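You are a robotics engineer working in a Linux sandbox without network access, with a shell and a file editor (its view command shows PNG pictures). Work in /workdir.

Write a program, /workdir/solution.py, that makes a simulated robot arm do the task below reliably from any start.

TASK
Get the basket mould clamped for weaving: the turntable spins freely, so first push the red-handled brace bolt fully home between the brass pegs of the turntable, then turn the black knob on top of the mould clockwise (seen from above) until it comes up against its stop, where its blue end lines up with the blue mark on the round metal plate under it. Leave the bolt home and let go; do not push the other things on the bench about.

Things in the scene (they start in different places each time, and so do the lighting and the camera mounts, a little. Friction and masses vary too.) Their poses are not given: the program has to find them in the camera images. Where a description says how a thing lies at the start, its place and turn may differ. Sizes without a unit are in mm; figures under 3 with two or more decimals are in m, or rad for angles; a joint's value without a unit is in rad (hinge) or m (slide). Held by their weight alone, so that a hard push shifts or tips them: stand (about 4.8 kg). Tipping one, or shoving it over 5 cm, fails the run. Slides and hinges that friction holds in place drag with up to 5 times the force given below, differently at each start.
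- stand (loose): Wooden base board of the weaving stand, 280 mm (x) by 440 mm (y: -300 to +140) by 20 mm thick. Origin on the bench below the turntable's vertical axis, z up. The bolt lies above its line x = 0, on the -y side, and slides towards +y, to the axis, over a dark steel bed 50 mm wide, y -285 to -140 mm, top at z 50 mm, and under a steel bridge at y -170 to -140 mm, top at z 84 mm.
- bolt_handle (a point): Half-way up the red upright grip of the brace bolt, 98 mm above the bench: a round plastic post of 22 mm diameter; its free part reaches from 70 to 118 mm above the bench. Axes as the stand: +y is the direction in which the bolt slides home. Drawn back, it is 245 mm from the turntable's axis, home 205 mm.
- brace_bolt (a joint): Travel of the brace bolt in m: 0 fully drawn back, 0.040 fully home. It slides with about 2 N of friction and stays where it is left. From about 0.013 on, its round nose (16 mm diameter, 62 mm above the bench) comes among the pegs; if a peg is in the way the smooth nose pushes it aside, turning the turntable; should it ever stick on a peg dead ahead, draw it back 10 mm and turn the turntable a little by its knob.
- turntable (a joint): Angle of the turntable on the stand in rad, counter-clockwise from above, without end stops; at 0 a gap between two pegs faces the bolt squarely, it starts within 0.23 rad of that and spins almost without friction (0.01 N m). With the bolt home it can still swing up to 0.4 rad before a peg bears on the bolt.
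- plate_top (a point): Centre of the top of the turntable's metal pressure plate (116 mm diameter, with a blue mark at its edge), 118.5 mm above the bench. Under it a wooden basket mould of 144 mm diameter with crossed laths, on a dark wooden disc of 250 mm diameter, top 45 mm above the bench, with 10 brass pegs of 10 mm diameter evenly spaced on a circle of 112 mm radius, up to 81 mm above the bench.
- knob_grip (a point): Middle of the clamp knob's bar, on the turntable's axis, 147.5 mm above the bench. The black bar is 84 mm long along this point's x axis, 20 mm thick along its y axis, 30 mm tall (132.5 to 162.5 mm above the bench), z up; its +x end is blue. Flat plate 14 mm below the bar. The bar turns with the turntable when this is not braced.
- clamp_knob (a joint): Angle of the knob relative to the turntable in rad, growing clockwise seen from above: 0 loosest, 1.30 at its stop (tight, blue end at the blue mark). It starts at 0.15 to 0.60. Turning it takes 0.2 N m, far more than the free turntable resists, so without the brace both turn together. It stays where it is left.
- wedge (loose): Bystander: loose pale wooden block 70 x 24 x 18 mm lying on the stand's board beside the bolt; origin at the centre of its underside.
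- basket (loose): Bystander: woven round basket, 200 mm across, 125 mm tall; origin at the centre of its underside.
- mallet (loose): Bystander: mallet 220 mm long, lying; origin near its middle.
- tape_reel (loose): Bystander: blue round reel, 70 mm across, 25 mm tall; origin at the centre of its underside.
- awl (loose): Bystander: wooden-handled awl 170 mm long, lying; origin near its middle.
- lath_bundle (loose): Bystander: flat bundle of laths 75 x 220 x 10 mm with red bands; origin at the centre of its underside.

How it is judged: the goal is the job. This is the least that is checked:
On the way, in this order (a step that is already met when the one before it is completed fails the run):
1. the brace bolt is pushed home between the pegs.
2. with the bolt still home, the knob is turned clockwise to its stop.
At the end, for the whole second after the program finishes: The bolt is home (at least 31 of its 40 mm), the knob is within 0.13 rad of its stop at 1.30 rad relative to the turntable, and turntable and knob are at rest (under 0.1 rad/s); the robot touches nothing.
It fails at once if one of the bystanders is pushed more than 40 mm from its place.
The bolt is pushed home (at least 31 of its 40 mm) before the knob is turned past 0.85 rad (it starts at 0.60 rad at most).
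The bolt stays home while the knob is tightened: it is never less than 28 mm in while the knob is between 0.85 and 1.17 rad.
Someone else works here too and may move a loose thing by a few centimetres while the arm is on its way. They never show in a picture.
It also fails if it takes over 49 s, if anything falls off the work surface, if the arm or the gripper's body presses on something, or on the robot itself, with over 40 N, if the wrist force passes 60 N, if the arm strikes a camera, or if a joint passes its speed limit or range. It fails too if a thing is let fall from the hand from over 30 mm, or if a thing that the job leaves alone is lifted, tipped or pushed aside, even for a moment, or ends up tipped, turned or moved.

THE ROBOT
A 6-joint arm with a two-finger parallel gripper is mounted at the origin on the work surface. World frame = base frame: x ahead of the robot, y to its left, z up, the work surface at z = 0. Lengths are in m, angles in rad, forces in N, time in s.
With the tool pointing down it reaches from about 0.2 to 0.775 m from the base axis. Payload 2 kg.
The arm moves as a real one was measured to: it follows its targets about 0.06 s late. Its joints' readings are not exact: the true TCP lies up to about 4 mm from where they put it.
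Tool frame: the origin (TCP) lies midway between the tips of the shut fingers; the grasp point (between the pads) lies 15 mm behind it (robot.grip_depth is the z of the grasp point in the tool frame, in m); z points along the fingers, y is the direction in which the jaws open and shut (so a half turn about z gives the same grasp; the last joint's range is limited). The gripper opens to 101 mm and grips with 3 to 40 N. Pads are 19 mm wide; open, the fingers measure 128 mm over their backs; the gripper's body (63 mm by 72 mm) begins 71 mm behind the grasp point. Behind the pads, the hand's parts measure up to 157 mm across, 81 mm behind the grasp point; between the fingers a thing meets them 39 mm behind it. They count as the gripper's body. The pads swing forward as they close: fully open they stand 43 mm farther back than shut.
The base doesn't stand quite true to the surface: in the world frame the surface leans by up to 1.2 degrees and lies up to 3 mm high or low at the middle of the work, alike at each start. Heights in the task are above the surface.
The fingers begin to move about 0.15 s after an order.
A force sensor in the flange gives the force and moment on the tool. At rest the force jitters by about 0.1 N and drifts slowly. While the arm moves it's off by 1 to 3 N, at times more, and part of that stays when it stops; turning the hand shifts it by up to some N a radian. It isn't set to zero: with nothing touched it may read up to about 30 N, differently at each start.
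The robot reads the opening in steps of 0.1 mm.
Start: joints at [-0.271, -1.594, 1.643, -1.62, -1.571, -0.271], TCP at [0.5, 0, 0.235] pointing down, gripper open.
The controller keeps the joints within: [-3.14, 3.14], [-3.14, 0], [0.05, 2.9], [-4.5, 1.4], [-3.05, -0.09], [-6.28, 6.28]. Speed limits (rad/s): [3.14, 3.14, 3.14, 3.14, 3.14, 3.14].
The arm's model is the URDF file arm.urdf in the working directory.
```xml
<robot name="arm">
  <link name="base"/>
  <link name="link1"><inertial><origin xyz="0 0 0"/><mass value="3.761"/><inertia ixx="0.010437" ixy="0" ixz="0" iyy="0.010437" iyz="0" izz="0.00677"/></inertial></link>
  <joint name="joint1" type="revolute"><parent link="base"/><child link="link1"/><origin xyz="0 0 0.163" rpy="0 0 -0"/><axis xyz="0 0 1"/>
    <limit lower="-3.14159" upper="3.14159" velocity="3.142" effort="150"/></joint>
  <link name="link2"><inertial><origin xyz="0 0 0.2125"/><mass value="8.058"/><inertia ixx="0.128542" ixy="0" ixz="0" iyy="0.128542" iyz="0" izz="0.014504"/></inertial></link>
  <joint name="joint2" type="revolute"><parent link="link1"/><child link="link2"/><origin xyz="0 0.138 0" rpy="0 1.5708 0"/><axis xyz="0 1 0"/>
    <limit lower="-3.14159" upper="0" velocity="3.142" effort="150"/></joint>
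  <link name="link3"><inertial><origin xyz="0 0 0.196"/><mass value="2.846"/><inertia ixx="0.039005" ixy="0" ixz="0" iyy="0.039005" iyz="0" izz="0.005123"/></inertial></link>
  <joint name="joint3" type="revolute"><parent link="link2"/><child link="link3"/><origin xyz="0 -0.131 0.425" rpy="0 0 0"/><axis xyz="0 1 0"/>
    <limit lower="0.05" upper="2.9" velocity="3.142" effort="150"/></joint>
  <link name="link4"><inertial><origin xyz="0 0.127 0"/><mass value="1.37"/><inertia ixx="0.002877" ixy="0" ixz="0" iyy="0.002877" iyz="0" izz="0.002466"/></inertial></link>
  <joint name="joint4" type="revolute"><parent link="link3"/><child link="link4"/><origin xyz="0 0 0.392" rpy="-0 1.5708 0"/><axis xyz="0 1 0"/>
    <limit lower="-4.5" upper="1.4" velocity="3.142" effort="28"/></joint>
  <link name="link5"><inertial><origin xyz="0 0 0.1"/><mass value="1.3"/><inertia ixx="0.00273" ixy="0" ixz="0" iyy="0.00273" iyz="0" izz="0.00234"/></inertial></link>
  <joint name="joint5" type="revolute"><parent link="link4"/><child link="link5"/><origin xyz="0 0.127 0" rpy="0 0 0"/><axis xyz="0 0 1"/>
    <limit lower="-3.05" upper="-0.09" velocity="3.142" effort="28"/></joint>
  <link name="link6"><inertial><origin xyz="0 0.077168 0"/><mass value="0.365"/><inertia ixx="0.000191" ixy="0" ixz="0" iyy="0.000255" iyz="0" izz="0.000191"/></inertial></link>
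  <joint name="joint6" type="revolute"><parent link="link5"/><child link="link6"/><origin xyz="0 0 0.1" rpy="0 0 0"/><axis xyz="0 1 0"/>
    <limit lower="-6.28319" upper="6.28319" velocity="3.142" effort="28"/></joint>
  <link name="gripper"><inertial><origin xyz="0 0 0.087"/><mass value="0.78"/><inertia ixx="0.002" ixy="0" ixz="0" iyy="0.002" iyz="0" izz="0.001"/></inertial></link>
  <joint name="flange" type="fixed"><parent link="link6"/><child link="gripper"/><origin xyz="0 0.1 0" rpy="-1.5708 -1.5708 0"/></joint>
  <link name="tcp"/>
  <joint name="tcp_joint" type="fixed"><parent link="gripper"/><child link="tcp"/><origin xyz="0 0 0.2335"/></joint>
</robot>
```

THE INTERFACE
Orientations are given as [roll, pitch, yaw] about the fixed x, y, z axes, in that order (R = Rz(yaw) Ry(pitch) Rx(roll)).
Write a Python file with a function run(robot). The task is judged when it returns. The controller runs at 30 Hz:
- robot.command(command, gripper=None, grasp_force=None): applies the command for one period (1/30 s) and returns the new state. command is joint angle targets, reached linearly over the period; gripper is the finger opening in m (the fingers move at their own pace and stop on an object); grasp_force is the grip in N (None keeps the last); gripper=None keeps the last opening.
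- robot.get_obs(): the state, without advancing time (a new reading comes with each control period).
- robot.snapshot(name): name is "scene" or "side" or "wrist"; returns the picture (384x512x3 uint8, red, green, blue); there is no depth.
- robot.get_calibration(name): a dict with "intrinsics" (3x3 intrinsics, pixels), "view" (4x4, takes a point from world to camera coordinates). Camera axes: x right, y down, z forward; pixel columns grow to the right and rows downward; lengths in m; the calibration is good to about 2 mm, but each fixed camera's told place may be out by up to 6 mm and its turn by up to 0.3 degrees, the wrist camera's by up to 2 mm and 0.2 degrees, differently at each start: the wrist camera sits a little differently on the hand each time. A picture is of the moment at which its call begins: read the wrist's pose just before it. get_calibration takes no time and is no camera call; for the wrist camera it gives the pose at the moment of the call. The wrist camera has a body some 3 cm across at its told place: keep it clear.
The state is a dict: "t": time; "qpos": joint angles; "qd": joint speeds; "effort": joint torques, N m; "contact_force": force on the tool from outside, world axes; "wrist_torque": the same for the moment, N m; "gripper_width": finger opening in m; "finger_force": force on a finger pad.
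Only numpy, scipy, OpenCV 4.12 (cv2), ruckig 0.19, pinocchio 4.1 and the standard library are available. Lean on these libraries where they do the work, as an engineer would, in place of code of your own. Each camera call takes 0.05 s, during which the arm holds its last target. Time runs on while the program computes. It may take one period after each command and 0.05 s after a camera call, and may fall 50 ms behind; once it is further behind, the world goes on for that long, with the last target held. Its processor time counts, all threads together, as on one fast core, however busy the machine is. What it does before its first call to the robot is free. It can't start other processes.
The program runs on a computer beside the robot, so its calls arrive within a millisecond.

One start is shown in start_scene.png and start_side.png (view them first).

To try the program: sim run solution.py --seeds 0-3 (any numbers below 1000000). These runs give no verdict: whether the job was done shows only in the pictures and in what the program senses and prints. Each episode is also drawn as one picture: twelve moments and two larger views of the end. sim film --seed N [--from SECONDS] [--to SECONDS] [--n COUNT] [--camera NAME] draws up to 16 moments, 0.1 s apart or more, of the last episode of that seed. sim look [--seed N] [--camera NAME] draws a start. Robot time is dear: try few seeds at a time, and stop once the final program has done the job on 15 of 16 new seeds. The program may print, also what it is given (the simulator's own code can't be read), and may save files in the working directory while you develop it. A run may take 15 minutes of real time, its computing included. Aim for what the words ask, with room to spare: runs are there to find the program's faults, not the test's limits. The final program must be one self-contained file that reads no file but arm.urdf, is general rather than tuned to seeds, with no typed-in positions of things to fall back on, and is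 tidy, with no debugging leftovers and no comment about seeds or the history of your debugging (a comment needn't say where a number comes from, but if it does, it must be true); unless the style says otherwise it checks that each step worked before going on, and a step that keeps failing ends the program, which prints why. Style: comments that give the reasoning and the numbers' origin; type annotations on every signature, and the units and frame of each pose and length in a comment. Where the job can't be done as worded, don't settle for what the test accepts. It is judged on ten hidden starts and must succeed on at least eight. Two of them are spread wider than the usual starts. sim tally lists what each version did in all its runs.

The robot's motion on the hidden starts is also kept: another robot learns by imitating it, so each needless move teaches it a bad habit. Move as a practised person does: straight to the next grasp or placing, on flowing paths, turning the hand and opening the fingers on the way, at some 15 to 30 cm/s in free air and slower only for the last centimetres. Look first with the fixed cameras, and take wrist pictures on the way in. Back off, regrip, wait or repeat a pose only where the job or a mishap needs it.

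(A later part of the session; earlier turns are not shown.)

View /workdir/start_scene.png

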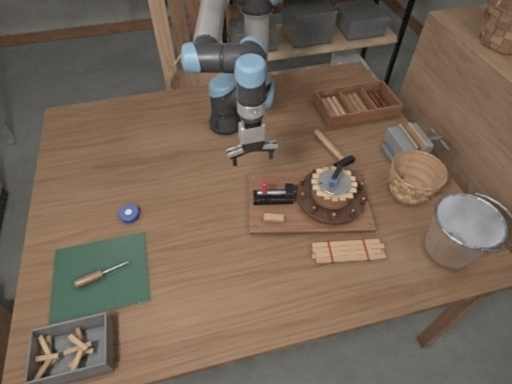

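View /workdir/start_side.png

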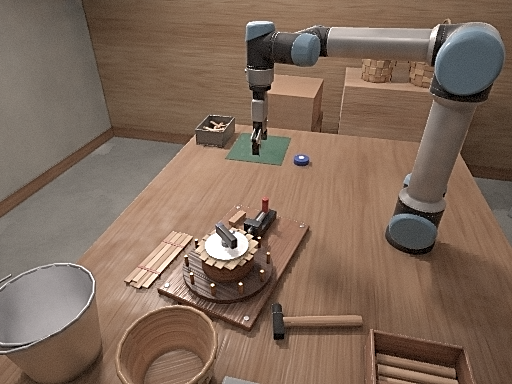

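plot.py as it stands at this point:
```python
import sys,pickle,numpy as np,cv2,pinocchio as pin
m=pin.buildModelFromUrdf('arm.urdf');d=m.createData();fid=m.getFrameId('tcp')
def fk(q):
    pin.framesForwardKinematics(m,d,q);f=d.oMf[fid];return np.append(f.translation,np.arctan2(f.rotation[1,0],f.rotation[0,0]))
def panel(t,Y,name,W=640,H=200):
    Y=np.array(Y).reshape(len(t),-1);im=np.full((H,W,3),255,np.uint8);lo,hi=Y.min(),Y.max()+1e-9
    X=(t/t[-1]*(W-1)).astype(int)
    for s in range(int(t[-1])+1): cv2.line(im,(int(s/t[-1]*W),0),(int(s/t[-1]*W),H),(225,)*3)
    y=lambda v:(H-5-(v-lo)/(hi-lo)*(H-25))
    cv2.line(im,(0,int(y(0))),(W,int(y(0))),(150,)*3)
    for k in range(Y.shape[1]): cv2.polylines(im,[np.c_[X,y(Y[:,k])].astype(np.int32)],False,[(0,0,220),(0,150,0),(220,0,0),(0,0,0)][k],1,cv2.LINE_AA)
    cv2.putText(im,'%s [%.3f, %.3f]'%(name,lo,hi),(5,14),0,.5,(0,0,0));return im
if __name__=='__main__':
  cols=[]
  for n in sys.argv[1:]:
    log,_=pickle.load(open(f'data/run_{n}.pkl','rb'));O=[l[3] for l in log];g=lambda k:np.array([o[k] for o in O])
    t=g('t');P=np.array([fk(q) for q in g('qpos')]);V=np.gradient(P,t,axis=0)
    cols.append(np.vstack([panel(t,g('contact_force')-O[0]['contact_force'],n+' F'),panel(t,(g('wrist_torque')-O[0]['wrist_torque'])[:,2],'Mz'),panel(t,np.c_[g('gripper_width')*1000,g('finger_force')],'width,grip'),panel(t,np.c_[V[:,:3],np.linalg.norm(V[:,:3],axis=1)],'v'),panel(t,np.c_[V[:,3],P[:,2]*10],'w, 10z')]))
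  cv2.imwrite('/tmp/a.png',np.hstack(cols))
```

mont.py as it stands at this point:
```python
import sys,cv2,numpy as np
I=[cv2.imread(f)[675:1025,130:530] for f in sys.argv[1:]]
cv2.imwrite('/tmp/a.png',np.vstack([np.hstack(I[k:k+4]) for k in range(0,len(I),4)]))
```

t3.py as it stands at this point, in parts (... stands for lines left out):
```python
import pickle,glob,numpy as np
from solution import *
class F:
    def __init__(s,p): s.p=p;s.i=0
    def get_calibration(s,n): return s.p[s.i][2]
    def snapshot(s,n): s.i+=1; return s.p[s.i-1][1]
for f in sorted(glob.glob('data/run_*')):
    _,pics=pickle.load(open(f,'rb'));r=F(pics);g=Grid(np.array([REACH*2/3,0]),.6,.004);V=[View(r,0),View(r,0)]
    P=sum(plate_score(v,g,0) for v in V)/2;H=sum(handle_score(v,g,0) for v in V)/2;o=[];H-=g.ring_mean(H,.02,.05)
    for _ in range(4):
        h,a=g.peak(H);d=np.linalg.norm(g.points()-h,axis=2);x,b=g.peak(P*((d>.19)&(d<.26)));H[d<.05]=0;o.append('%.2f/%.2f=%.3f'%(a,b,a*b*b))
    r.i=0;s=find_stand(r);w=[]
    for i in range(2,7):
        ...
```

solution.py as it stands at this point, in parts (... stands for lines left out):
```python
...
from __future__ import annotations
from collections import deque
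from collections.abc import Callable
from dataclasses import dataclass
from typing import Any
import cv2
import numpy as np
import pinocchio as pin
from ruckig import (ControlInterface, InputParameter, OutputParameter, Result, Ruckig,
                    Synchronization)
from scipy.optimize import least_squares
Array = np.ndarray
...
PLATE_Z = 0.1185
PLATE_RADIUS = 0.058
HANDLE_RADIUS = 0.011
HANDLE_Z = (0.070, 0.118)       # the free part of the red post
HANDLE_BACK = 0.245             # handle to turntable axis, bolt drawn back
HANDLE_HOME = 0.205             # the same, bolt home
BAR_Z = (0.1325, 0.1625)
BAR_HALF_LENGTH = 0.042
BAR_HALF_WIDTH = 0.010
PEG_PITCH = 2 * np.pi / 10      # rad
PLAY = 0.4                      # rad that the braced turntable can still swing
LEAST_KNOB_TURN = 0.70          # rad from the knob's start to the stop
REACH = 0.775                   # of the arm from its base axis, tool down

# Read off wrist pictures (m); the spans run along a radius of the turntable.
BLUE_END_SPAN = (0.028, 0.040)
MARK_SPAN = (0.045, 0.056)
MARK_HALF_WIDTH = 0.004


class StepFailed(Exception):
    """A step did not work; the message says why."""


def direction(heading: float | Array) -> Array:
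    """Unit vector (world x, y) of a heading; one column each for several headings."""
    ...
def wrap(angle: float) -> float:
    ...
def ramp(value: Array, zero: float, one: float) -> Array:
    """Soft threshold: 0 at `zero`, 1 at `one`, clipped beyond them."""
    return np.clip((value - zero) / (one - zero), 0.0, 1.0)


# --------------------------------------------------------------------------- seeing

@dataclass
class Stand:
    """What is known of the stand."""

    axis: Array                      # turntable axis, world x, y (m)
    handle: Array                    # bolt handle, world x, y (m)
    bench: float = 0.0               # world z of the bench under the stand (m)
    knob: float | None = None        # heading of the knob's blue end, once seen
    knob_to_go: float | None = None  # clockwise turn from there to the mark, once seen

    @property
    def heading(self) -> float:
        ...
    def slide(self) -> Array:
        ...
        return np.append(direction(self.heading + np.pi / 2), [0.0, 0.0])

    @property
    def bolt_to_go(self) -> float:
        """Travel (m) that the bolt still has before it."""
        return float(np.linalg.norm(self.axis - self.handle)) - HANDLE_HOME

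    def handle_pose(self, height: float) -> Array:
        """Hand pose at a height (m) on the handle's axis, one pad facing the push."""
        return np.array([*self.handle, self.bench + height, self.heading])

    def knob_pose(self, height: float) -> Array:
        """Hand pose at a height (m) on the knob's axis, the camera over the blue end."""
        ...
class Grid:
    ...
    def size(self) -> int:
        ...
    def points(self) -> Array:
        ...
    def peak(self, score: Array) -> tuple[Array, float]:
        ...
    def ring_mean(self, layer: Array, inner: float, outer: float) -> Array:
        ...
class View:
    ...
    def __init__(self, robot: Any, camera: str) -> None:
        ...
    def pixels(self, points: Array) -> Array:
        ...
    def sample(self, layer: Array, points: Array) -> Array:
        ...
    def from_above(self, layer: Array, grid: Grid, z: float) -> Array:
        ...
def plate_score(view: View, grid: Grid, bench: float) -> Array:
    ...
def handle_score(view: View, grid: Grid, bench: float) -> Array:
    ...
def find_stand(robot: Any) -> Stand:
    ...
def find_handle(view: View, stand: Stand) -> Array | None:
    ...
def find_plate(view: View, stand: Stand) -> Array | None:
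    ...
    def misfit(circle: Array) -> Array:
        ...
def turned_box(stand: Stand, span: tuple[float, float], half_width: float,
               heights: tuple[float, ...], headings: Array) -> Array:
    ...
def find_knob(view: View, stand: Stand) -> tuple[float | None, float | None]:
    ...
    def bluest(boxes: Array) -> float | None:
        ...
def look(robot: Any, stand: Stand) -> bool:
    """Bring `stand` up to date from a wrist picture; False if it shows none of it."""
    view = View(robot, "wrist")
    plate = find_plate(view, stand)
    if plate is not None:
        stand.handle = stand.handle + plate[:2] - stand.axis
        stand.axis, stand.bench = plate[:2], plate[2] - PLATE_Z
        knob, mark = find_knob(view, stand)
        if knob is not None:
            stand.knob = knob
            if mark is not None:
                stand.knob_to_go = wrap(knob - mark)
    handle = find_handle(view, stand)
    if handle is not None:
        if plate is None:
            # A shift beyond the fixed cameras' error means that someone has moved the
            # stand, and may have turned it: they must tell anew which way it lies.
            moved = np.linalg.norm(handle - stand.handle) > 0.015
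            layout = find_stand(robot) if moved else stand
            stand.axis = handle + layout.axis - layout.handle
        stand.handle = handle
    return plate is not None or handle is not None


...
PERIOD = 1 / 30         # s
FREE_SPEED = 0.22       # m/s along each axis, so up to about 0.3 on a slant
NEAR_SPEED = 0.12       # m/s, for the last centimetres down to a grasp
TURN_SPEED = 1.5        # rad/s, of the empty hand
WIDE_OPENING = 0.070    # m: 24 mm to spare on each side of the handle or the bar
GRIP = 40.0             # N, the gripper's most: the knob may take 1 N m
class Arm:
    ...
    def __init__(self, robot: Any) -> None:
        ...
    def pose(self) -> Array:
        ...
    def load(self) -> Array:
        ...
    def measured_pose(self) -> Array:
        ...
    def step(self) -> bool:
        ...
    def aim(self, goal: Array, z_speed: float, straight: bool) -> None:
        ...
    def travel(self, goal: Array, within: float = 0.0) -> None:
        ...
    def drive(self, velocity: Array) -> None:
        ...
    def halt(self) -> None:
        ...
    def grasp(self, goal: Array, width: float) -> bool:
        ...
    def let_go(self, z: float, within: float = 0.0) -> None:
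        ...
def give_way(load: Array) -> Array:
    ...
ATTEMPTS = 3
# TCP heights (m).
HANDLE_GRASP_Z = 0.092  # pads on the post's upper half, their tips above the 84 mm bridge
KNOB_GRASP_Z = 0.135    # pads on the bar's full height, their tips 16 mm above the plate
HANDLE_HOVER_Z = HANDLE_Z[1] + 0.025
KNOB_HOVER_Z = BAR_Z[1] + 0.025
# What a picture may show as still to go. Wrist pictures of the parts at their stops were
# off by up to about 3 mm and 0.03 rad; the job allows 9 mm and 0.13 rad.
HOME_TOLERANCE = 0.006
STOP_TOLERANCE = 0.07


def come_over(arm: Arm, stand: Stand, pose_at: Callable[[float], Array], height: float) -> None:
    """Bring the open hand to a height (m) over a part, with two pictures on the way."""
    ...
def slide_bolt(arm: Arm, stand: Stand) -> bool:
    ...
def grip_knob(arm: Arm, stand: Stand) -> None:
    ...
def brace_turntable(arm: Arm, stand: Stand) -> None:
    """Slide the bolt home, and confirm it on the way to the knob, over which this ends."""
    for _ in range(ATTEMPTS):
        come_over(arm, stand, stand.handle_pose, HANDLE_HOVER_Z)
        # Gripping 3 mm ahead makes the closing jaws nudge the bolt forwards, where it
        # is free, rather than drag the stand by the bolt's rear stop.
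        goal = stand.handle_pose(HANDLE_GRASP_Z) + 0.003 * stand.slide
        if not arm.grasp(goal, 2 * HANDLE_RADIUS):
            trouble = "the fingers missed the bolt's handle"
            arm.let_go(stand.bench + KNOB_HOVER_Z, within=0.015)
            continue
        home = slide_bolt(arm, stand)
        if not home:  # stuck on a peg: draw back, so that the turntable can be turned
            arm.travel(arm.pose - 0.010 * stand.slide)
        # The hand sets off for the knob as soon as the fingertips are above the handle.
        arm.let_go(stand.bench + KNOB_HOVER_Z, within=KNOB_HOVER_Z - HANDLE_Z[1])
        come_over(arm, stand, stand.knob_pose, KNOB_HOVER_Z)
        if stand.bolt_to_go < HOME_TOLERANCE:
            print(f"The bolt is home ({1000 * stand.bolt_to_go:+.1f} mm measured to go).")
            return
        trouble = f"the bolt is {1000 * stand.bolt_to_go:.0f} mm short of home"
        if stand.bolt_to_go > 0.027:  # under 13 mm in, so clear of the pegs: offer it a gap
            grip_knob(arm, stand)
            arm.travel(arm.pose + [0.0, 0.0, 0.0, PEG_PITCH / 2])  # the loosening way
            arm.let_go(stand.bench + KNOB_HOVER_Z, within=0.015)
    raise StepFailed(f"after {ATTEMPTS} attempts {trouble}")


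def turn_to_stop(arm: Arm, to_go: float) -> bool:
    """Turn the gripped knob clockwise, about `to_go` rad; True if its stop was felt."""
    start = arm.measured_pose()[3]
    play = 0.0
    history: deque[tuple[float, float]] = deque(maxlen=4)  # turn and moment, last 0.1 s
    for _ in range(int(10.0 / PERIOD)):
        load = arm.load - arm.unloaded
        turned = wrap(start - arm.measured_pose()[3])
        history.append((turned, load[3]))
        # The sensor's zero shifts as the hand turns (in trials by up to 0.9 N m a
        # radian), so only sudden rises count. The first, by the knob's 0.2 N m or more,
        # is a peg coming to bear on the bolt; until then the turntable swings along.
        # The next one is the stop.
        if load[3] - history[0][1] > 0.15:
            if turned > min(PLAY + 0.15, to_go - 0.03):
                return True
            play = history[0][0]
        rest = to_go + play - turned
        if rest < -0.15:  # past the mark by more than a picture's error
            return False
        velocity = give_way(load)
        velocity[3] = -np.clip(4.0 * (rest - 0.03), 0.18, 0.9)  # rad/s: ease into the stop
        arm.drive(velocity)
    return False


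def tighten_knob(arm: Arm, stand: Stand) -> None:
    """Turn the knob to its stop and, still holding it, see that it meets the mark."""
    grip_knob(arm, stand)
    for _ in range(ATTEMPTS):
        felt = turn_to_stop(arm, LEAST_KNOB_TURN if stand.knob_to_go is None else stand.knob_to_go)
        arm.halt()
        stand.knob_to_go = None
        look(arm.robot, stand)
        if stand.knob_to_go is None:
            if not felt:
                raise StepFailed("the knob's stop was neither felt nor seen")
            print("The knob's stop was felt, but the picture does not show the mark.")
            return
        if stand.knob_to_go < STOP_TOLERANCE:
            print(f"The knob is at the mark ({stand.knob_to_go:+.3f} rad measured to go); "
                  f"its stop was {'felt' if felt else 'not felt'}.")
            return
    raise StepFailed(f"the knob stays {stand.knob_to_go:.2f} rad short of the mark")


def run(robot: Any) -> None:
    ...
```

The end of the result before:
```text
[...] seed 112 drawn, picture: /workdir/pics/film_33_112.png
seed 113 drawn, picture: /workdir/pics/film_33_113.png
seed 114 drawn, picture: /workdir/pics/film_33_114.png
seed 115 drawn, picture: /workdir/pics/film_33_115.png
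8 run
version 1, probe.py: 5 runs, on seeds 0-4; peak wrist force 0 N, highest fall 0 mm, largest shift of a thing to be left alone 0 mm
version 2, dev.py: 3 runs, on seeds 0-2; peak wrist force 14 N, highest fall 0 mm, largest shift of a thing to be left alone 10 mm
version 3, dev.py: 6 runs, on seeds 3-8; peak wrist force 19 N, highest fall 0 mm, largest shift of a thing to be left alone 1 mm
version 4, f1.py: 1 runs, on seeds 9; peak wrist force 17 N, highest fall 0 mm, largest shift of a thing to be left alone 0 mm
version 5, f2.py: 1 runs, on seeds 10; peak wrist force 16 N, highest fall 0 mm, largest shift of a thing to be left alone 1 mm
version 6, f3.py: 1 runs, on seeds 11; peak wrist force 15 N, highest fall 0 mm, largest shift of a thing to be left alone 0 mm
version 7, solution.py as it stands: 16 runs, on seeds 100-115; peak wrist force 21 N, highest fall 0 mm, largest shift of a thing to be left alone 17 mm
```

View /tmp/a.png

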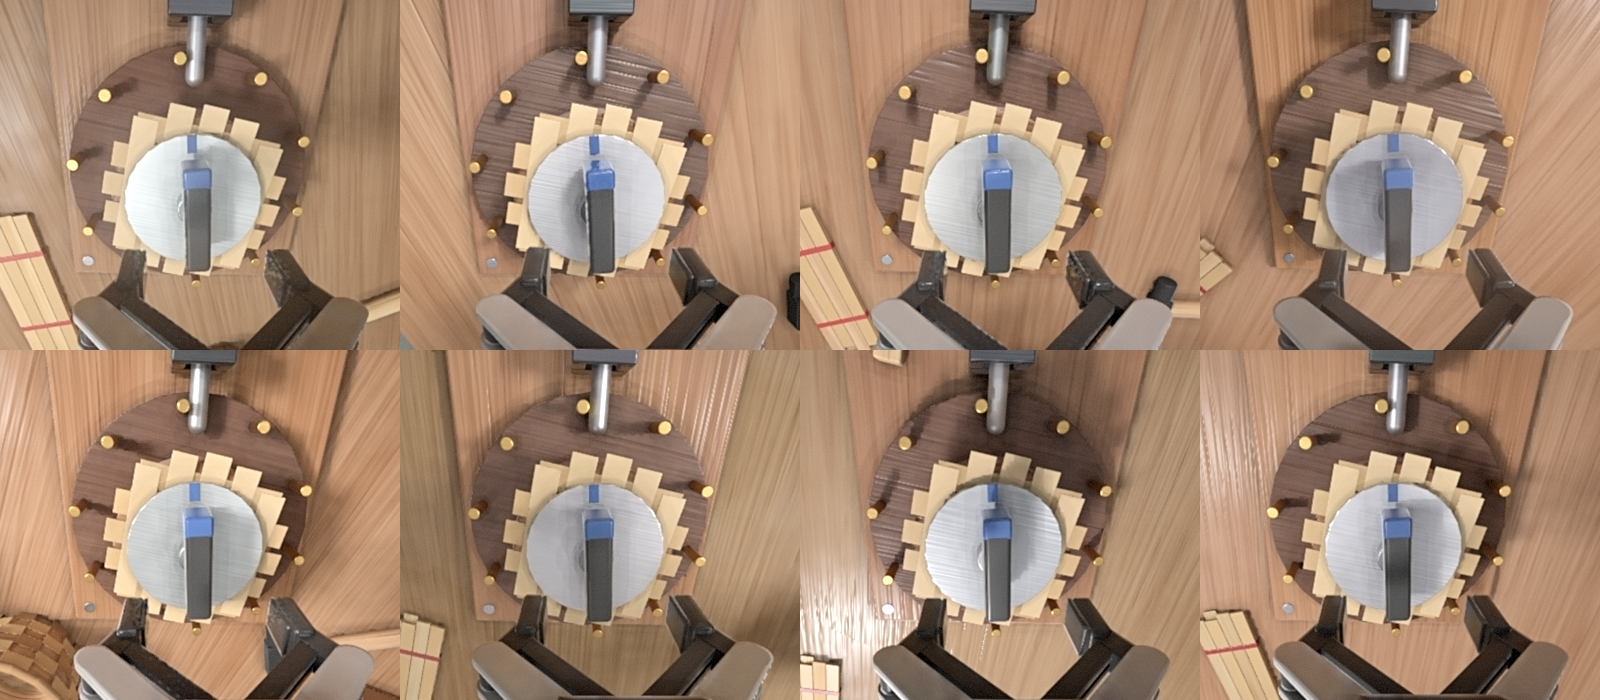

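```bash
cd /workdir; python3 - <<'E'
import cv2,glob,numpy as np
I=[]
for s in range(100,116):
    im=cv2.imread(glob.glob(f'pics/film_*_{s}.png')[0]);a=im[0:225,0:300].astype(int);b=im[450:675,900:1200].astype(int)
    d=cv2.resize(np.clip(128+2*(b-a),0,255).astype(np.uint8),None,fx=1.6,fy=1.6);cv2.putText(d,str(s),(5,50),0,.8,(0,0,255),2);I.append(d)
cv2.imwrite('/tmp/a.png',np.vstack([np.hstack(I[k:k+4]) for k in range(0,16,4)]))
E
```

View /tmp/a.png

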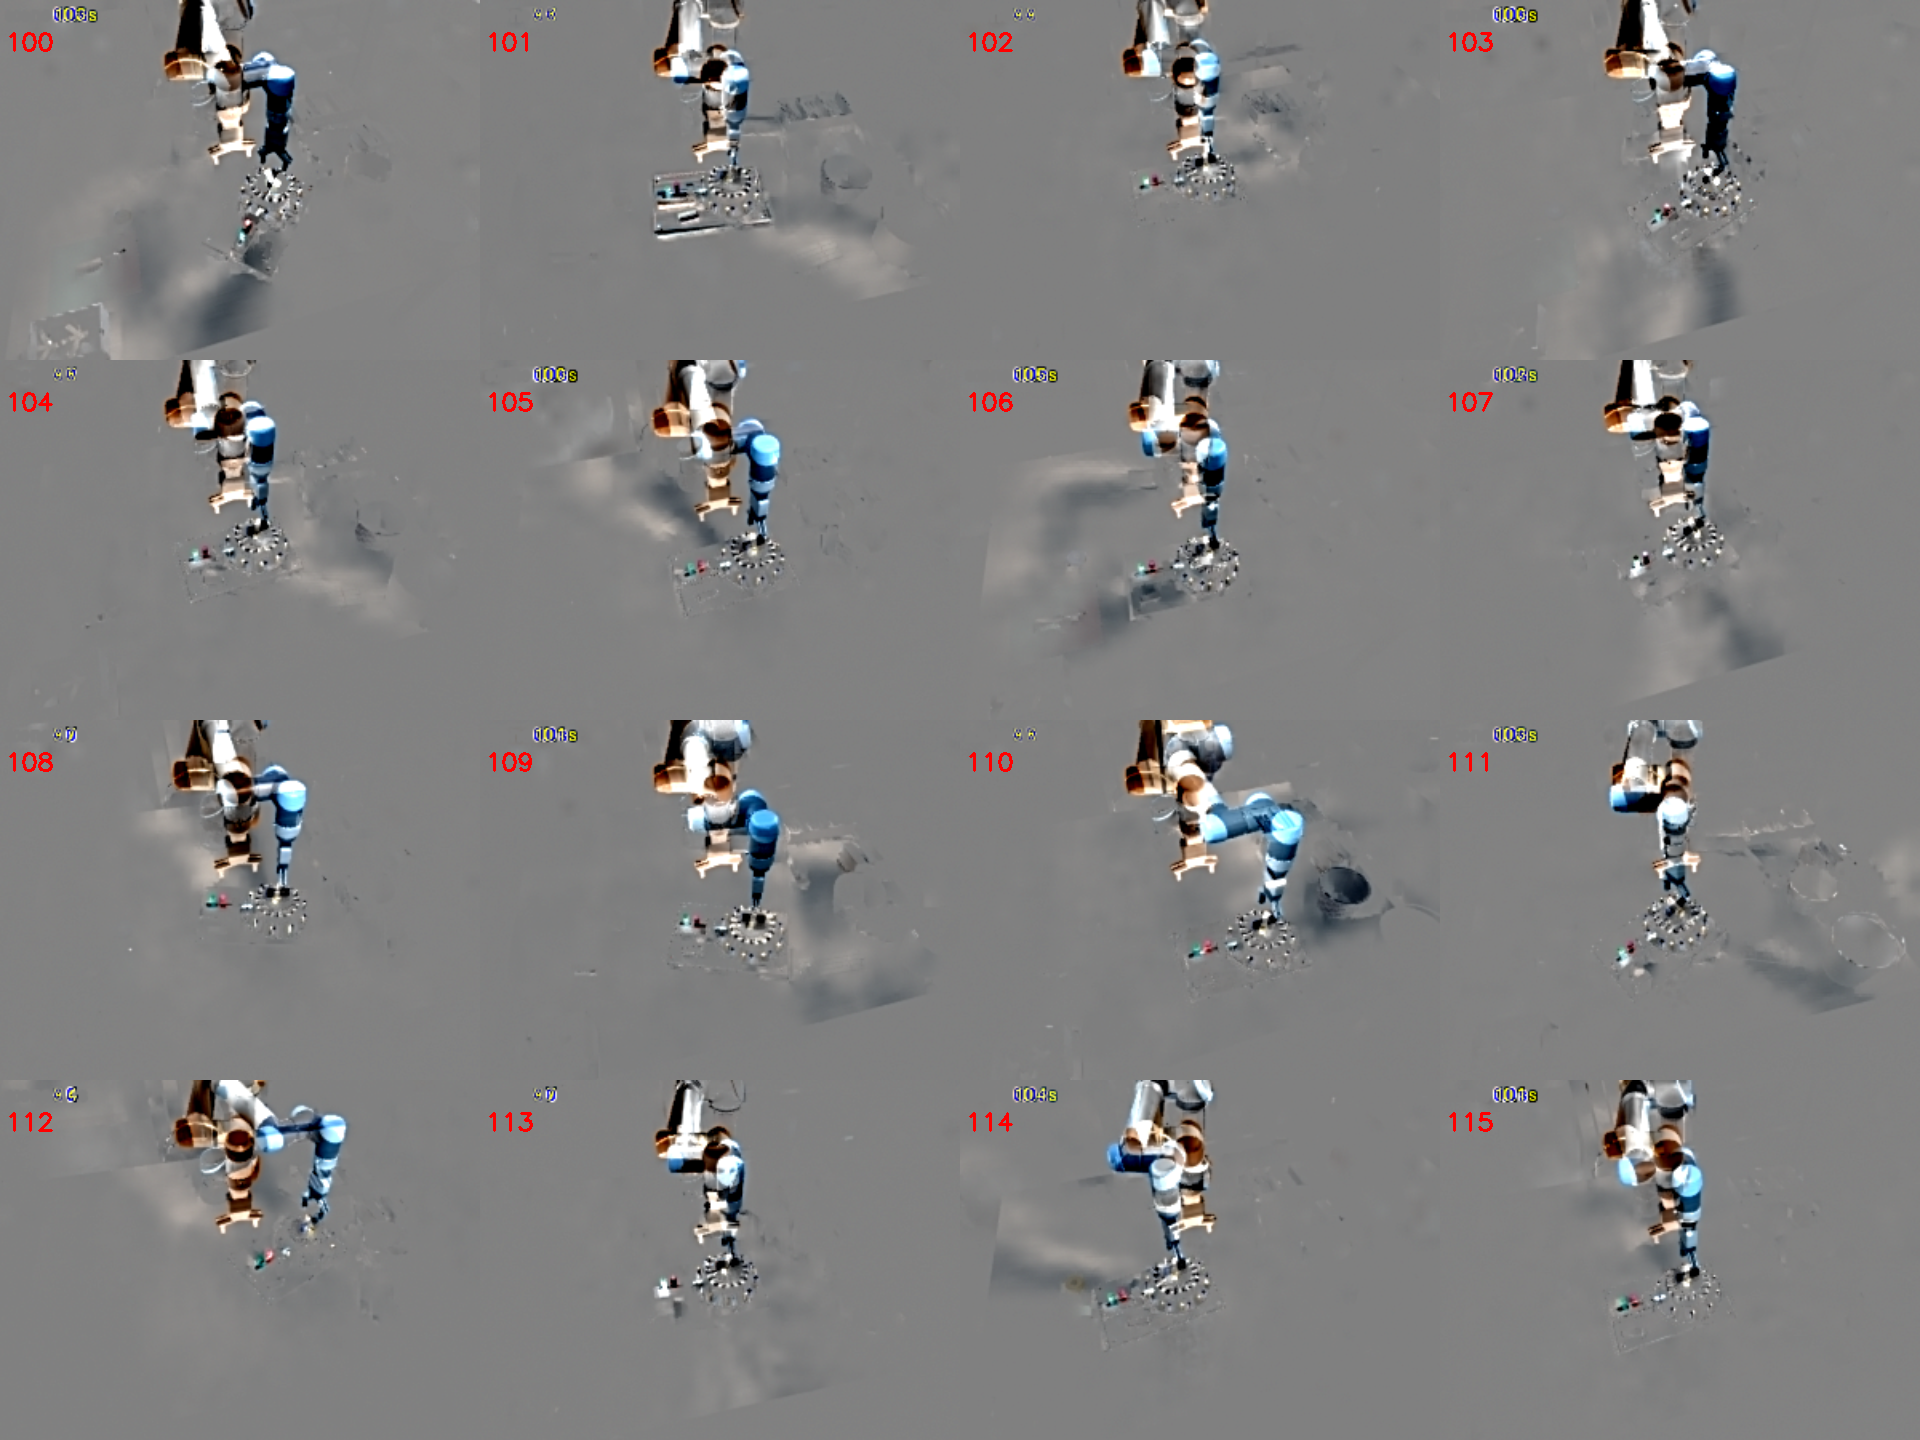

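```bash
cd /workdir; cat solution.py rec.part > dev.py; sim run dev.py --seeds 101 | tee /tmp/o; id=$(grep -oP 'id \K\d+' /tmp/o); python3 plot.py $id 104390 267823
python3 - $id <<'E'
import sys,pickle,numpy as np
from plot import fk
log,_=pickle.load(open(f'data/run_{sys.argv[1]}.pkl','rb'))
for q,g,f,o in log:
    if o['t']>4.9 and o['finger_force']>0: print('%.2f %.3f %.3f'%(o['t'],fk(o['qpos'])[3],o['wrist_torque'][2]),np.round(o['contact_force']-log[0][3]['contact_force'],1))
E
```

View /tmp/a.png

```text
seed 101: ran (9.35 s)
  peaks (forces smoothed over 0.04 s; joint_speed as a share of its limit): {'wrist_N': 16.84, 'joint_speed': 0.35}
  printed:
      fixed    [0.4767 0.056 ] [ 0.4687 -0.18  ]
      t0.77 PH [0.4718 0.0596] [ 0.4648 -0.1814] bench 0.0010 togo 0.0361 hd -0.029 -0.706 0.747
      t1.12 PH [0.4714 0.0601] [ 0.4624 -0.1819] bench 0.0010 togo 0.0372 hd -0.037 -0.706 0.747
      slide True togo 0.0009 fric 8.3 last 13.7
      t4.37 PH [0.4727 0.0611] [ 0.467  -0.1447] bench 0.0022 togo 0.0009 hd -0.027 -0.699 0.747
      t4.75 PH [0.4734 0.0618] [ 0.4678 -0.144 ] bench 0.0027 togo 0.0009 hd -0.027 -0.692 0.756
    The bolt is home (+0.9 mm measured to go).
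      turn True turned 0.908 fric 1.07 last 1.89 w -0.90
      t7.20 P- [0.4766 0.0622] [ 0.471  -0.1435] bench 0.0027 togo 0.0009 hd -0.027 -1.635 -0.011
    The knob is at the mark (-0.011 rad measured to go); its stop was felt.
      id 164095
seed 101 drawn, picture: /workdir/pics/film_34_101.png
1 run
5.77 -0.692 0.182 [2.6 4.9 9.8]
5.80 -0.692 0.179 [2.9 3.  3.4]
5.83 -0.692 0.193 [3.3 2.9 2.5]
5.87 -0.692 0.196 [3.7 2.5 1.6]
5.90 -0.694 0.221 [3.7 2.5 1.6]
5.93 -0.699 0.235 [3.2 2.  2.3]
5.97 -0.709 0.245 [2.5 2.6 1.8]
6.00 -0.724 0.272 [3.9 3.  1.2]
6.03 -0.745 0.325 [4.4 4.6 1.6]
6.07 -0.771 0.351 [5.1 4.4 1. ]
6.10 -0.799 0.360 [5.  4.5 0.3]
6.13 -0.828 0.880 [6.7 4.  0.9]
6.17 -0.858 0.921 [6.7 5.1 0.1]
6.20 -0.888 1.004 [ 7.7  5.1 -0.9]
6.23 -0.918 1.009 [ 8.5  4.8 -1.7]
6.27 -0.948 1.061 [ 8.5  6.6 -1.6]
6.30 -0.978 1.137 [10.7  6.7 -1.5]
6.33 -1.008 1.175 [10.5  5.8 -1.5]
6.37 -1.038 1.189 [10.2  5.9 -1.5]
6.40 -1.068 1.285 [10.8  4.6 -2.3]
6.43 -1.097 1.293 [10.8  3.5 -2.7]
6.47 -1.128 1.340 [12.   3.8 -2.6]
6.50 -1.158 1.375 [10.6  4.7 -2.2]
6.53 -1.187 1.429 [10.5  5.5 -1.5]
6.57 -1.217 1.457 [10.2  5.  -2. ]
6.60 -1.247 1.515 [ 9.8  4.6 -2.2]
6.63 -1.277 1.530 [ 9.8  4.7 -2.5]
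6.67 -1.308 1.575 [10.4  4.9 -2. ]
6.70 -1.337 1.618 [11.2  6.  -1.7]
6.73 -1.367 1.647 [10.7  5.2 -1.8]
6.77 -1.397 1.689 [11.5  6.  -2.8]
6.80 -1.427 1.710 [11.4  5.2 -2.5]
6.83 -1.457 1.780 [11.9  4.9 -2.5]
6.87 -1.487 1.785 [10.8  4.6 -2.2]
6.90 -1.517 1.838 [11.1  3.7 -2.6]
6.93 -1.547 2.058 [11.7  4.1 -2.3]
6.97 -1.577 2.657 [10.   6.4  0.8]
7.00 -1.606 3.244 [8.7 6.7 1.9]
7.03 -1.634 3.751 [9.9 5.6 2.5]
7.07 -1.659 3.781 [12.1  2.4  0.2]
7.10 -1.679 4.008 [11.9 -1.8 -0.4]
7.13 -1.694 3.838 [11.7 -2.9 -0.6]
7.17 -1.703 3.353 [ 9.9 -2.9  0.1]
7.20 -1.708 2.789 [ 8.  -2.5  1. ]
7.28 -1.711 2.338 [ 6.6 -1.6  1.5]
7.32 -1.711 2.340 [ 6.8 -1.9  1.6]
7.35 -1.711 2.340 [ 6.4 -1.6  1.4]
7.38 -1.712 2.343 [ 6.6 -2.   1.2]
7.42 -1.712 1.735 [ 9.9 -1.  -9.6]
```

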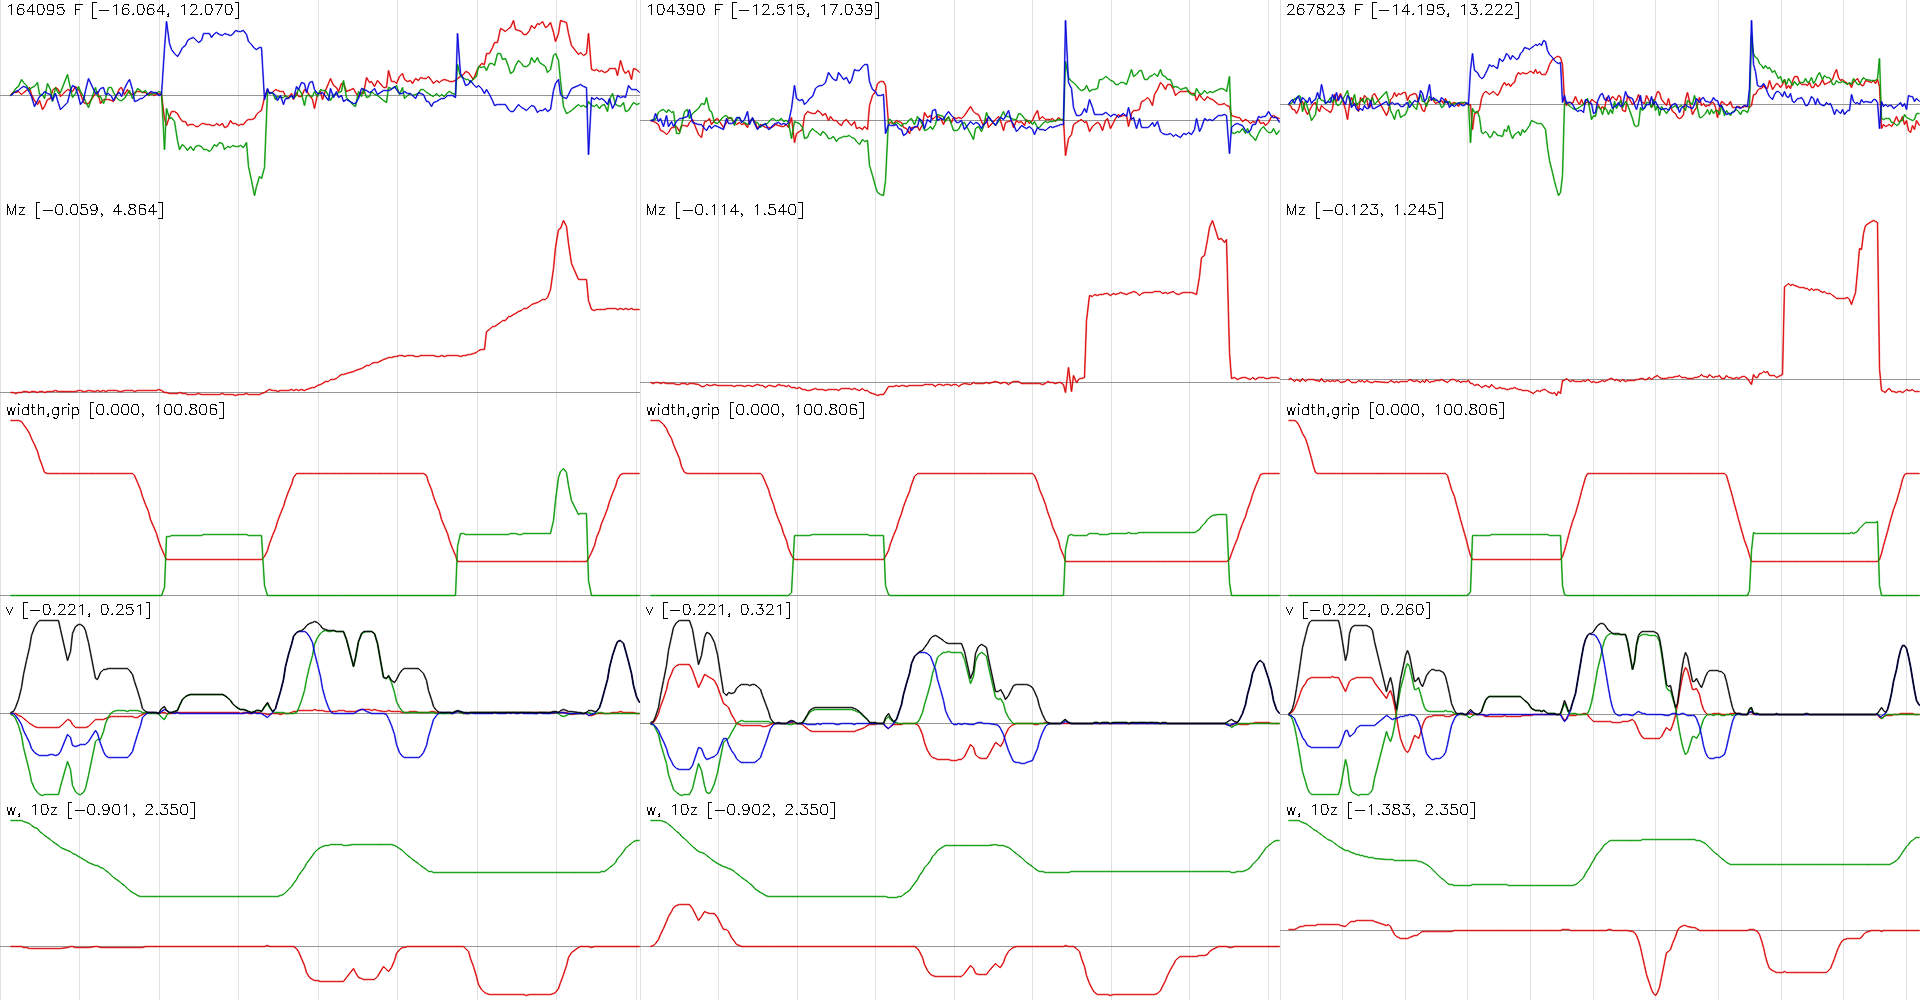

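```bash
cd /workdir; python3 - <<'E'
s=open('solution.py').read()
def rep(a,b):
    global s
    assert s.count(a)==1,a
    s=s.replace(a,b)
rep("""PLAY = 0.4                      # rad that the braced turntable can still swing
LEAST_KNOB_TURN = 0.70          # rad from the knob's start to the stop
""","""PLAY = 0.4                      # rad that the braced turntable swings from peg to peg
""")
rep("MARK_HALF_WIDTH = 0.004\n","MARK_HALF_WIDTH = 0.004\nMARK_ANGLE = -1.30  # rad from the stand's x axis with the turntable at 0; also from pictures\n")
rep("mark, once seen\n","mark, once seen\n    gap: int = 0                     # which gap faces the bolt: turntable angle / PEG_PITCH\n")
rep('''    def handle_pose(''','''    @property
    def tight_heading(self) -> float:
        """Heading of the tightened knob: at the mark, with a peg bearing on the bolt."""
        return self.heading + MARK_ANGLE + self.gap * PEG_PITCH - PLAY / 2

    def handle_pose(''')
rep("wrap(knob - mark)\n","wrap(knob - mark)\n                stand.gap = round(wrap(mark - stand.heading - MARK_ANGLE) / PEG_PITCH)\n")
i=s.index("def turn_to_stop");j=s.index("def tighten_knob")
s=s[:i]+'''def turn_to_stop(arm: Arm, heading: float) -> bool:
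    """Turn the gripped knob clockwise to its stop, expected at a heading; True if felt."""
    moments: deque[float] = deque(maxlen=4)  # N m, over the last 0.1 s
    for _ in range(int(10.0 / PERIOD)):
        load = arm.load - arm.unloaded
        moments.append(load[3])
        rest = wrap(arm.measured_pose()[3] - heading)
        # The sensor's zero shifts as the hand turns (in trials by up to 1.5 N m a
        # radian), so only a sudden rise counts, and a small one only in the slow last
        # stretch. Earlier, a rise of up to 1 N m is just a peg coming to bear on the bolt.
        if moments[-1] - moments[0] > (0.15 if rest < 0.08 else 1.4):
            return True
        if rest < -0.06:  # past it by more than the pictures' error
            return False
        velocity = give_way(load)
        velocity[3] = -np.clip(4.0 * (rest - 0.03), 0.18, 0.9)  # rad/s: ease into the stop
        arm.drive(velocity)
    return False


'''+s[j:]
rep('''    grip_knob(arm, stand)
    for _ in range(ATTEMPTS):
        felt = turn_to_stop(arm, LEAST_KNOB_TURN if stand.knob_to_go is None else stand.knob_to_go)
''','''    grip_knob(arm, stand)
    heading = stand.tight_heading
    for _ in range(ATTEMPTS):
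        felt = turn_to_stop(arm, heading)
''')
rep('''            return
    raise StepFailed(f"the knob stays''','''            return
        heading = arm.pose[3] - stand.knob_to_go
    raise StepFailed(f"the knob stays''')
rep("about 3 mm and 0.03 rad","about 4 mm and 0.03 rad")
open('solution.py','w').write(s)
E
cat > t4.py <<'E'
import pickle,glob,numpy as np
from solution import *
from plot import fk
class F:
    def __init__(s,p): s.p=p;s.i=0
    def get_calibration(s,n): return s.p[s.i][2]
    def snapshot(s,n): s.i+=1; return s.p[s.i-1][1]
for f in sorted(glob.glob('data/run_*')):
    log,pics=pickle.load(open(f,'rb'));r=F(pics);s=find_stand(r);G=[]
    O=[l[3] for l in log];ff=np.array([o['finger_force'] for o in O]);k=np.where((ff[1:]>20)&(ff[:-1]<=20))[0][-1]
    for i,p in enumerate(pics):
        if p[0]=='wrist' and p[3]['t']<O[k]['t']: r.i=i;look(r,s);G.append(s.gap)
    M=np.array([o['wrist_torque'][2] for o in O]);rest=np.array([fk(o['qpos'])[3] for o in O])-s.tight_heading
    j=next(j for j in range(k+3,len(O)) if M[j]-M[j-3]>(.15 if rest[j]<.08 else 1.4))
    print(f[9:15],G,'rest at trigger %.3f'%rest[j])
E
python3 t4.py; cat solution.py rec.part > dev.py; sim run dev.py --seeds 101; sim tally | tail -1
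```

```text
103204 [0, 0, 0, 0, 0, 0, 0, 0, 0, 0] rest at trigger 0.002
104390 [0, 0, 0, 0] rest at trigger -0.025
164095 [0, 0, 0, 0] rest at trigger -0.018
243237 [0, 0, 0, 0] rest at trigger -0.020
267823 [0, 0, 0, 0, 0, 0] rest at trigger -0.024
297975 [0, 0, 0, 0] rest at trigger -0.011
505165 [0, 0, 0, 0] rest at trigger -0.028
583650 [0, 0, 0, 0] rest at trigger -0.010
694984 [0, 0, 0, 0, 1, 1, 1, 1] rest at trigger -0.017
698982 [0, 0, 0, 0] rest at trigger -0.022
955194 [0, 0, 0, 0] rest at trigger -0.026
966998 [0, 0, 0, 0] rest at trigger -0.006
997649 [0, 0, 0, 0] rest at trigger -0.006
seed 101: ran (9.58 s)
  peaks (forces smoothed over 0.04 s; joint_speed as a share of its limit): {'wrist_N': 16.84, 'joint_speed': 0.35}
  printed:
      fixed    [0.4767 0.056 ] [ 0.4687 -0.18  ]
      t0.77 PH [0.4718 0.0596] [ 0.4648 -0.1814] bench 0.0010 togo 0.0361 hd -0.029 -0.706 0.747
      t1.12 PH [0.4714 0.0601] [ 0.4624 -0.1819] bench 0.0010 togo 0.0372 hd -0.037 -0.706 0.747
      slide True togo 0.0009 fric 8.3 last 13.7
      t4.37 PH [0.4727 0.0611] [ 0.467  -0.1447] bench 0.0022 togo 0.0009 hd -0.027 -0.699 0.747
      t4.75 PH [0.4734 0.0618] [ 0.4678 -0.144 ] bench 0.0027 togo 0.0009 hd -0.027 -0.692 0.756
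    The bolt is home (+0.9 mm measured to go).
      turn True turned 0.868 fric 1.29 last 1.94 w -0.18
      t7.43 P- [0.4764 0.0637] [ 0.4708 -0.1421] bench 0.0028 togo 0.0009 hd -0.027 -1.550 -0.007
    The knob is at the mark (-0.007 rad measured to go); its stop was felt.
      id 164095
seed 101 drawn, picture: /workdir/pics/film_35_101.png
1 run
The program as it stands hasn't run.
```

```bash
cd /workdir; sim run solution.py --seeds 200-207 | grep -v -e drawn -e printed; sim tally | tail -2
```

```text
seed 200: ran (10.32 s)
  peaks (forces smoothed over 0.04 s; joint_speed as a share of its limit): {'wrist_N': 16.8, 'joint_speed': 0.29}
    The bolt is home (+0.3 mm measured to go).
    The knob is at the mark (-0.005 rad measured to go); its stop was felt.
seed 201: ran (9.62 s)
  peaks (forces smoothed over 0.04 s; joint_speed as a share of its limit): {'wrist_N': 18.03, 'joint_speed': 0.29}
    The bolt is home (+2.4 mm measured to go).
    The knob is at the mark (-0.000 rad measured to go); its stop was felt.
seed 202: ran (10.22 s)
  peaks (forces smoothed over 0.04 s; joint_speed as a share of its limit): {'wrist_N': 13.84, 'joint_speed': 0.31}
    The bolt is home (+1.0 mm measured to go).
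    The knob is at the mark (+0.004 rad measured to go); its stop was felt.
seed 203: ran (9.72 s)
  peaks (forces smoothed over 0.04 s; joint_speed as a share of its limit): {'wrist_N': 13.51, 'joint_speed': 0.35}
    The bolt is home (+0.9 mm measured to go).
    The knob is at the mark (-0.009 rad measured to go); its stop was felt.
seed 204: ran (9.55 s)
  peaks (forces smoothed over 0.04 s; joint_speed as a share of its limit): {'wrist_N': 17.36, 'joint_speed': 0.29}
    The bolt is home (+3.5 mm measured to go).
    The knob is at the mark (-0.007 rad measured to go); its stop was felt.
seed 205: ran (10.15 s)
  peaks (forces smoothed over 0.04 s; joint_speed as a share of its limit): {'wrist_N': 17.4, 'joint_speed': 0.29}
    The bolt is home (+0.3 mm measured to go).
    The knob is at the mark (-0.010 rad measured to go); its stop was felt.
seed 206: ran (10.65 s)
  peaks (forces smoothed over 0.04 s; joint_speed as a share of its limit): {'wrist_N': 16.05, 'joint_speed': 0.29}
    The bolt is home (+0.1 mm measured to go).
    The knob is at the mark (-0.005 rad measured to go); its stop was felt.
seed 207: ran (9.95 s)
  peaks (forces smoothed over 0.04 s; joint_speed as a share of its limit): {'wrist_N': 15.97, 'joint_speed': 0.29}
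    The bolt is home (+3.9 mm measured to go).
    The knob is at the mark (-0.003 rad measured to go); its stop was felt.
8 run
version 9, dev.py: 1 runs, on seeds 101; peak wrist force 17 N, highest fall 0 mm, largest shift of a thing to be left alone 1 mm
version 10, solution.py as it stands: 8 runs, on seeds 200-207; peak wrist force 18 N, highest fall 0 mm, largest shift of a thing to be left alone 1 mm
```

```bash
cd /workdir; sim run solution.py --seeds 208-215 | grep -v -e drawn -e printed; sim tally | tail -1; python3 mont.py pics/film_*_20?.png pics/film_*_21[0-5].png
```

View /tmp/a.png

```text
seed 208: ran (9.68 s)
  peaks (forces smoothed over 0.04 s; joint_speed as a share of its limit): {'wrist_N': 15.89, 'joint_speed': 0.31}
    The bolt is home (+2.5 mm measured to go).
    The knob is at the mark (-0.001 rad measured to go); its stop was felt.
seed 209: ran (9.12 s)
  peaks (forces smoothed over 0.04 s; joint_speed as a share of its limit): {'wrist_N': 21.23, 'joint_speed': 0.44}
    The bolt is home (+0.6 mm measured to go).
    The knob is at the mark (-0.015 rad measured to go); its stop was felt.
seed 210: ran (9.75 s)
  peaks (forces smoothed over 0.04 s; joint_speed as a share of its limit): {'wrist_N': 18.43, 'joint_speed': 0.33}
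    The bolt is home (+2.6 mm measured to go).
    The knob is at the mark (-0.009 rad measured to go); its stop was felt.
seed 211: ran (9.82 s)
  peaks (forces smoothed over 0.04 s; joint_speed as a share of its limit): {'wrist_N': 16.86, 'joint_speed': 0.34}
    The bolt is home (+2.2 mm measured to go).
    The knob is at the mark (+0.013 rad measured to go); its stop was felt.
seed 212: ran (10.22 s)
  peaks (forces smoothed over 0.04 s; joint_speed as a share of its limit): {'wrist_N': 15.05, 'joint_speed': 0.29}
    The bolt is home (+1.1 mm measured to go).
    The knob is at the mark (+0.013 rad measured to go); its stop was felt.
seed 213: ran (9.42 s)
  peaks (forces smoothed over 0.04 s; joint_speed as a share of its limit): {'wrist_N': 14.79, 'joint_speed': 0.34}
    The bolt is home (+5.0 mm measured to go).
    The knob is at the mark (-0.002 rad measured to go); its stop was felt.
seed 214: ran (9.88 s)
  peaks (forces smoothed over 0.04 s; joint_speed as a share of its limit): {'wrist_N': 14.58, 'joint_speed': 0.3}
    The bolt is home (+2.5 mm measured to go).
    The knob is at the mark (-0.010 rad measured to go); its stop was felt.
seed 215: ran (10.12 s)
  peaks (forces smoothed over 0.04 s; joint_speed as a share of its limit): {'wrist_N': 14.85, 'joint_speed': 0.34}
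    The bolt is home (+2.6 mm measured to go).
    The knob is at the mark (+0.006 rad measured to go); its stop was felt.
8 run
version 10, solution.py as it stands: 16 runs, on seeds 200-215; peak wrist force 21 N, highest fall 0 mm, largest shift of a thing to be left alone 1 mm
```

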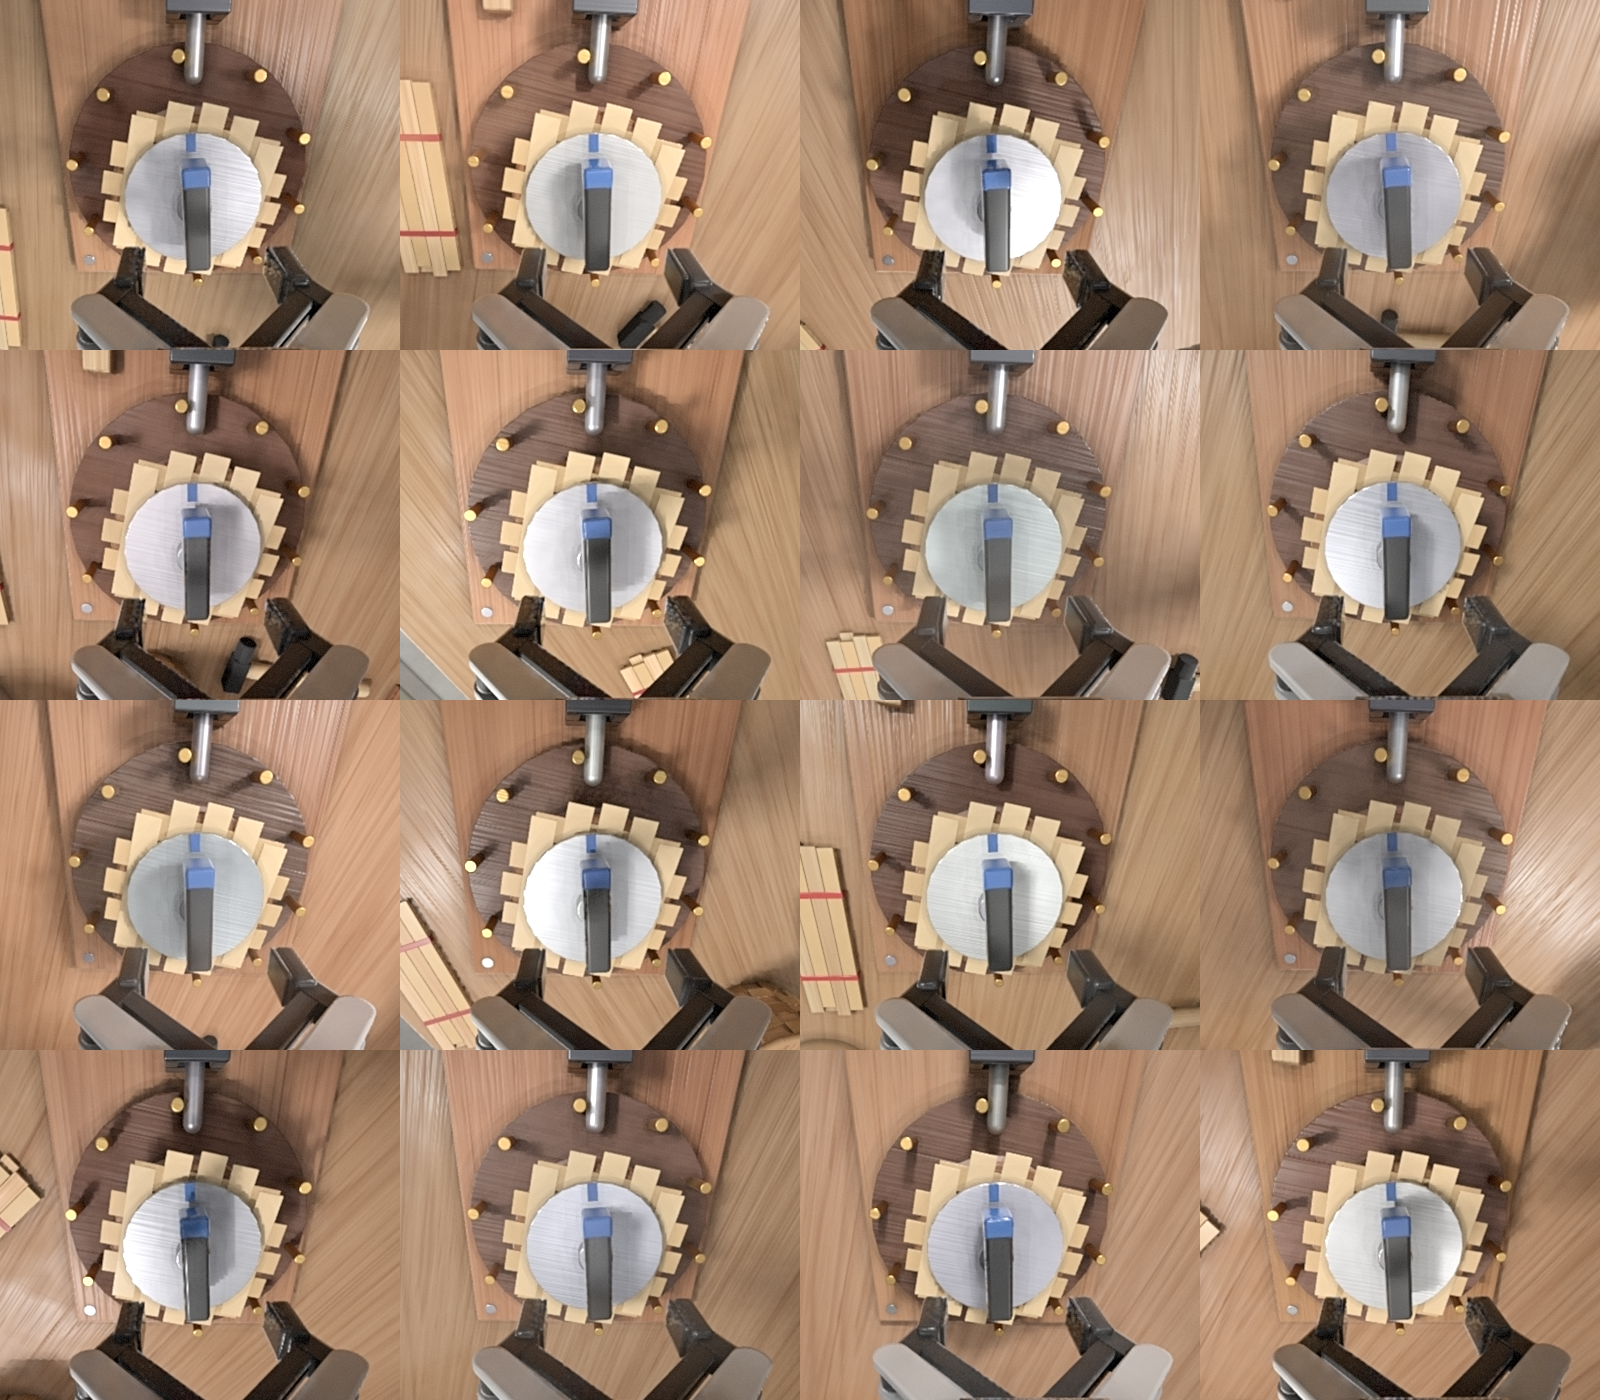

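```bash
cd /workdir; python3 - <<'E'
import ast
a=open('solution.py').read();b=a.replace("about 4 mm and 0.03 rad","5 mm and 0.03 rad")
assert a!=b and ast.dump(ast.parse(a))==ast.dump(ast.parse(b));open('solution.py','w').write(b);print('code identical')
E
grep -n -B1 "5 mm and 0.03" solution.py; rm -rf dev.py f[123].py t[1234].py v[12].py probe.py plot.py mont.py rec.part data __pycache__; ls
```

```text
code identical
467-# What a picture may show as still to go. Wrist pictures of the parts at their stops were
468:# off by up to 5 mm and 0.03 rad; the job allows 9 mm and 0.13 rad.
arm.urdf
pics
solution.py
start_scene.png
start_side.png
```

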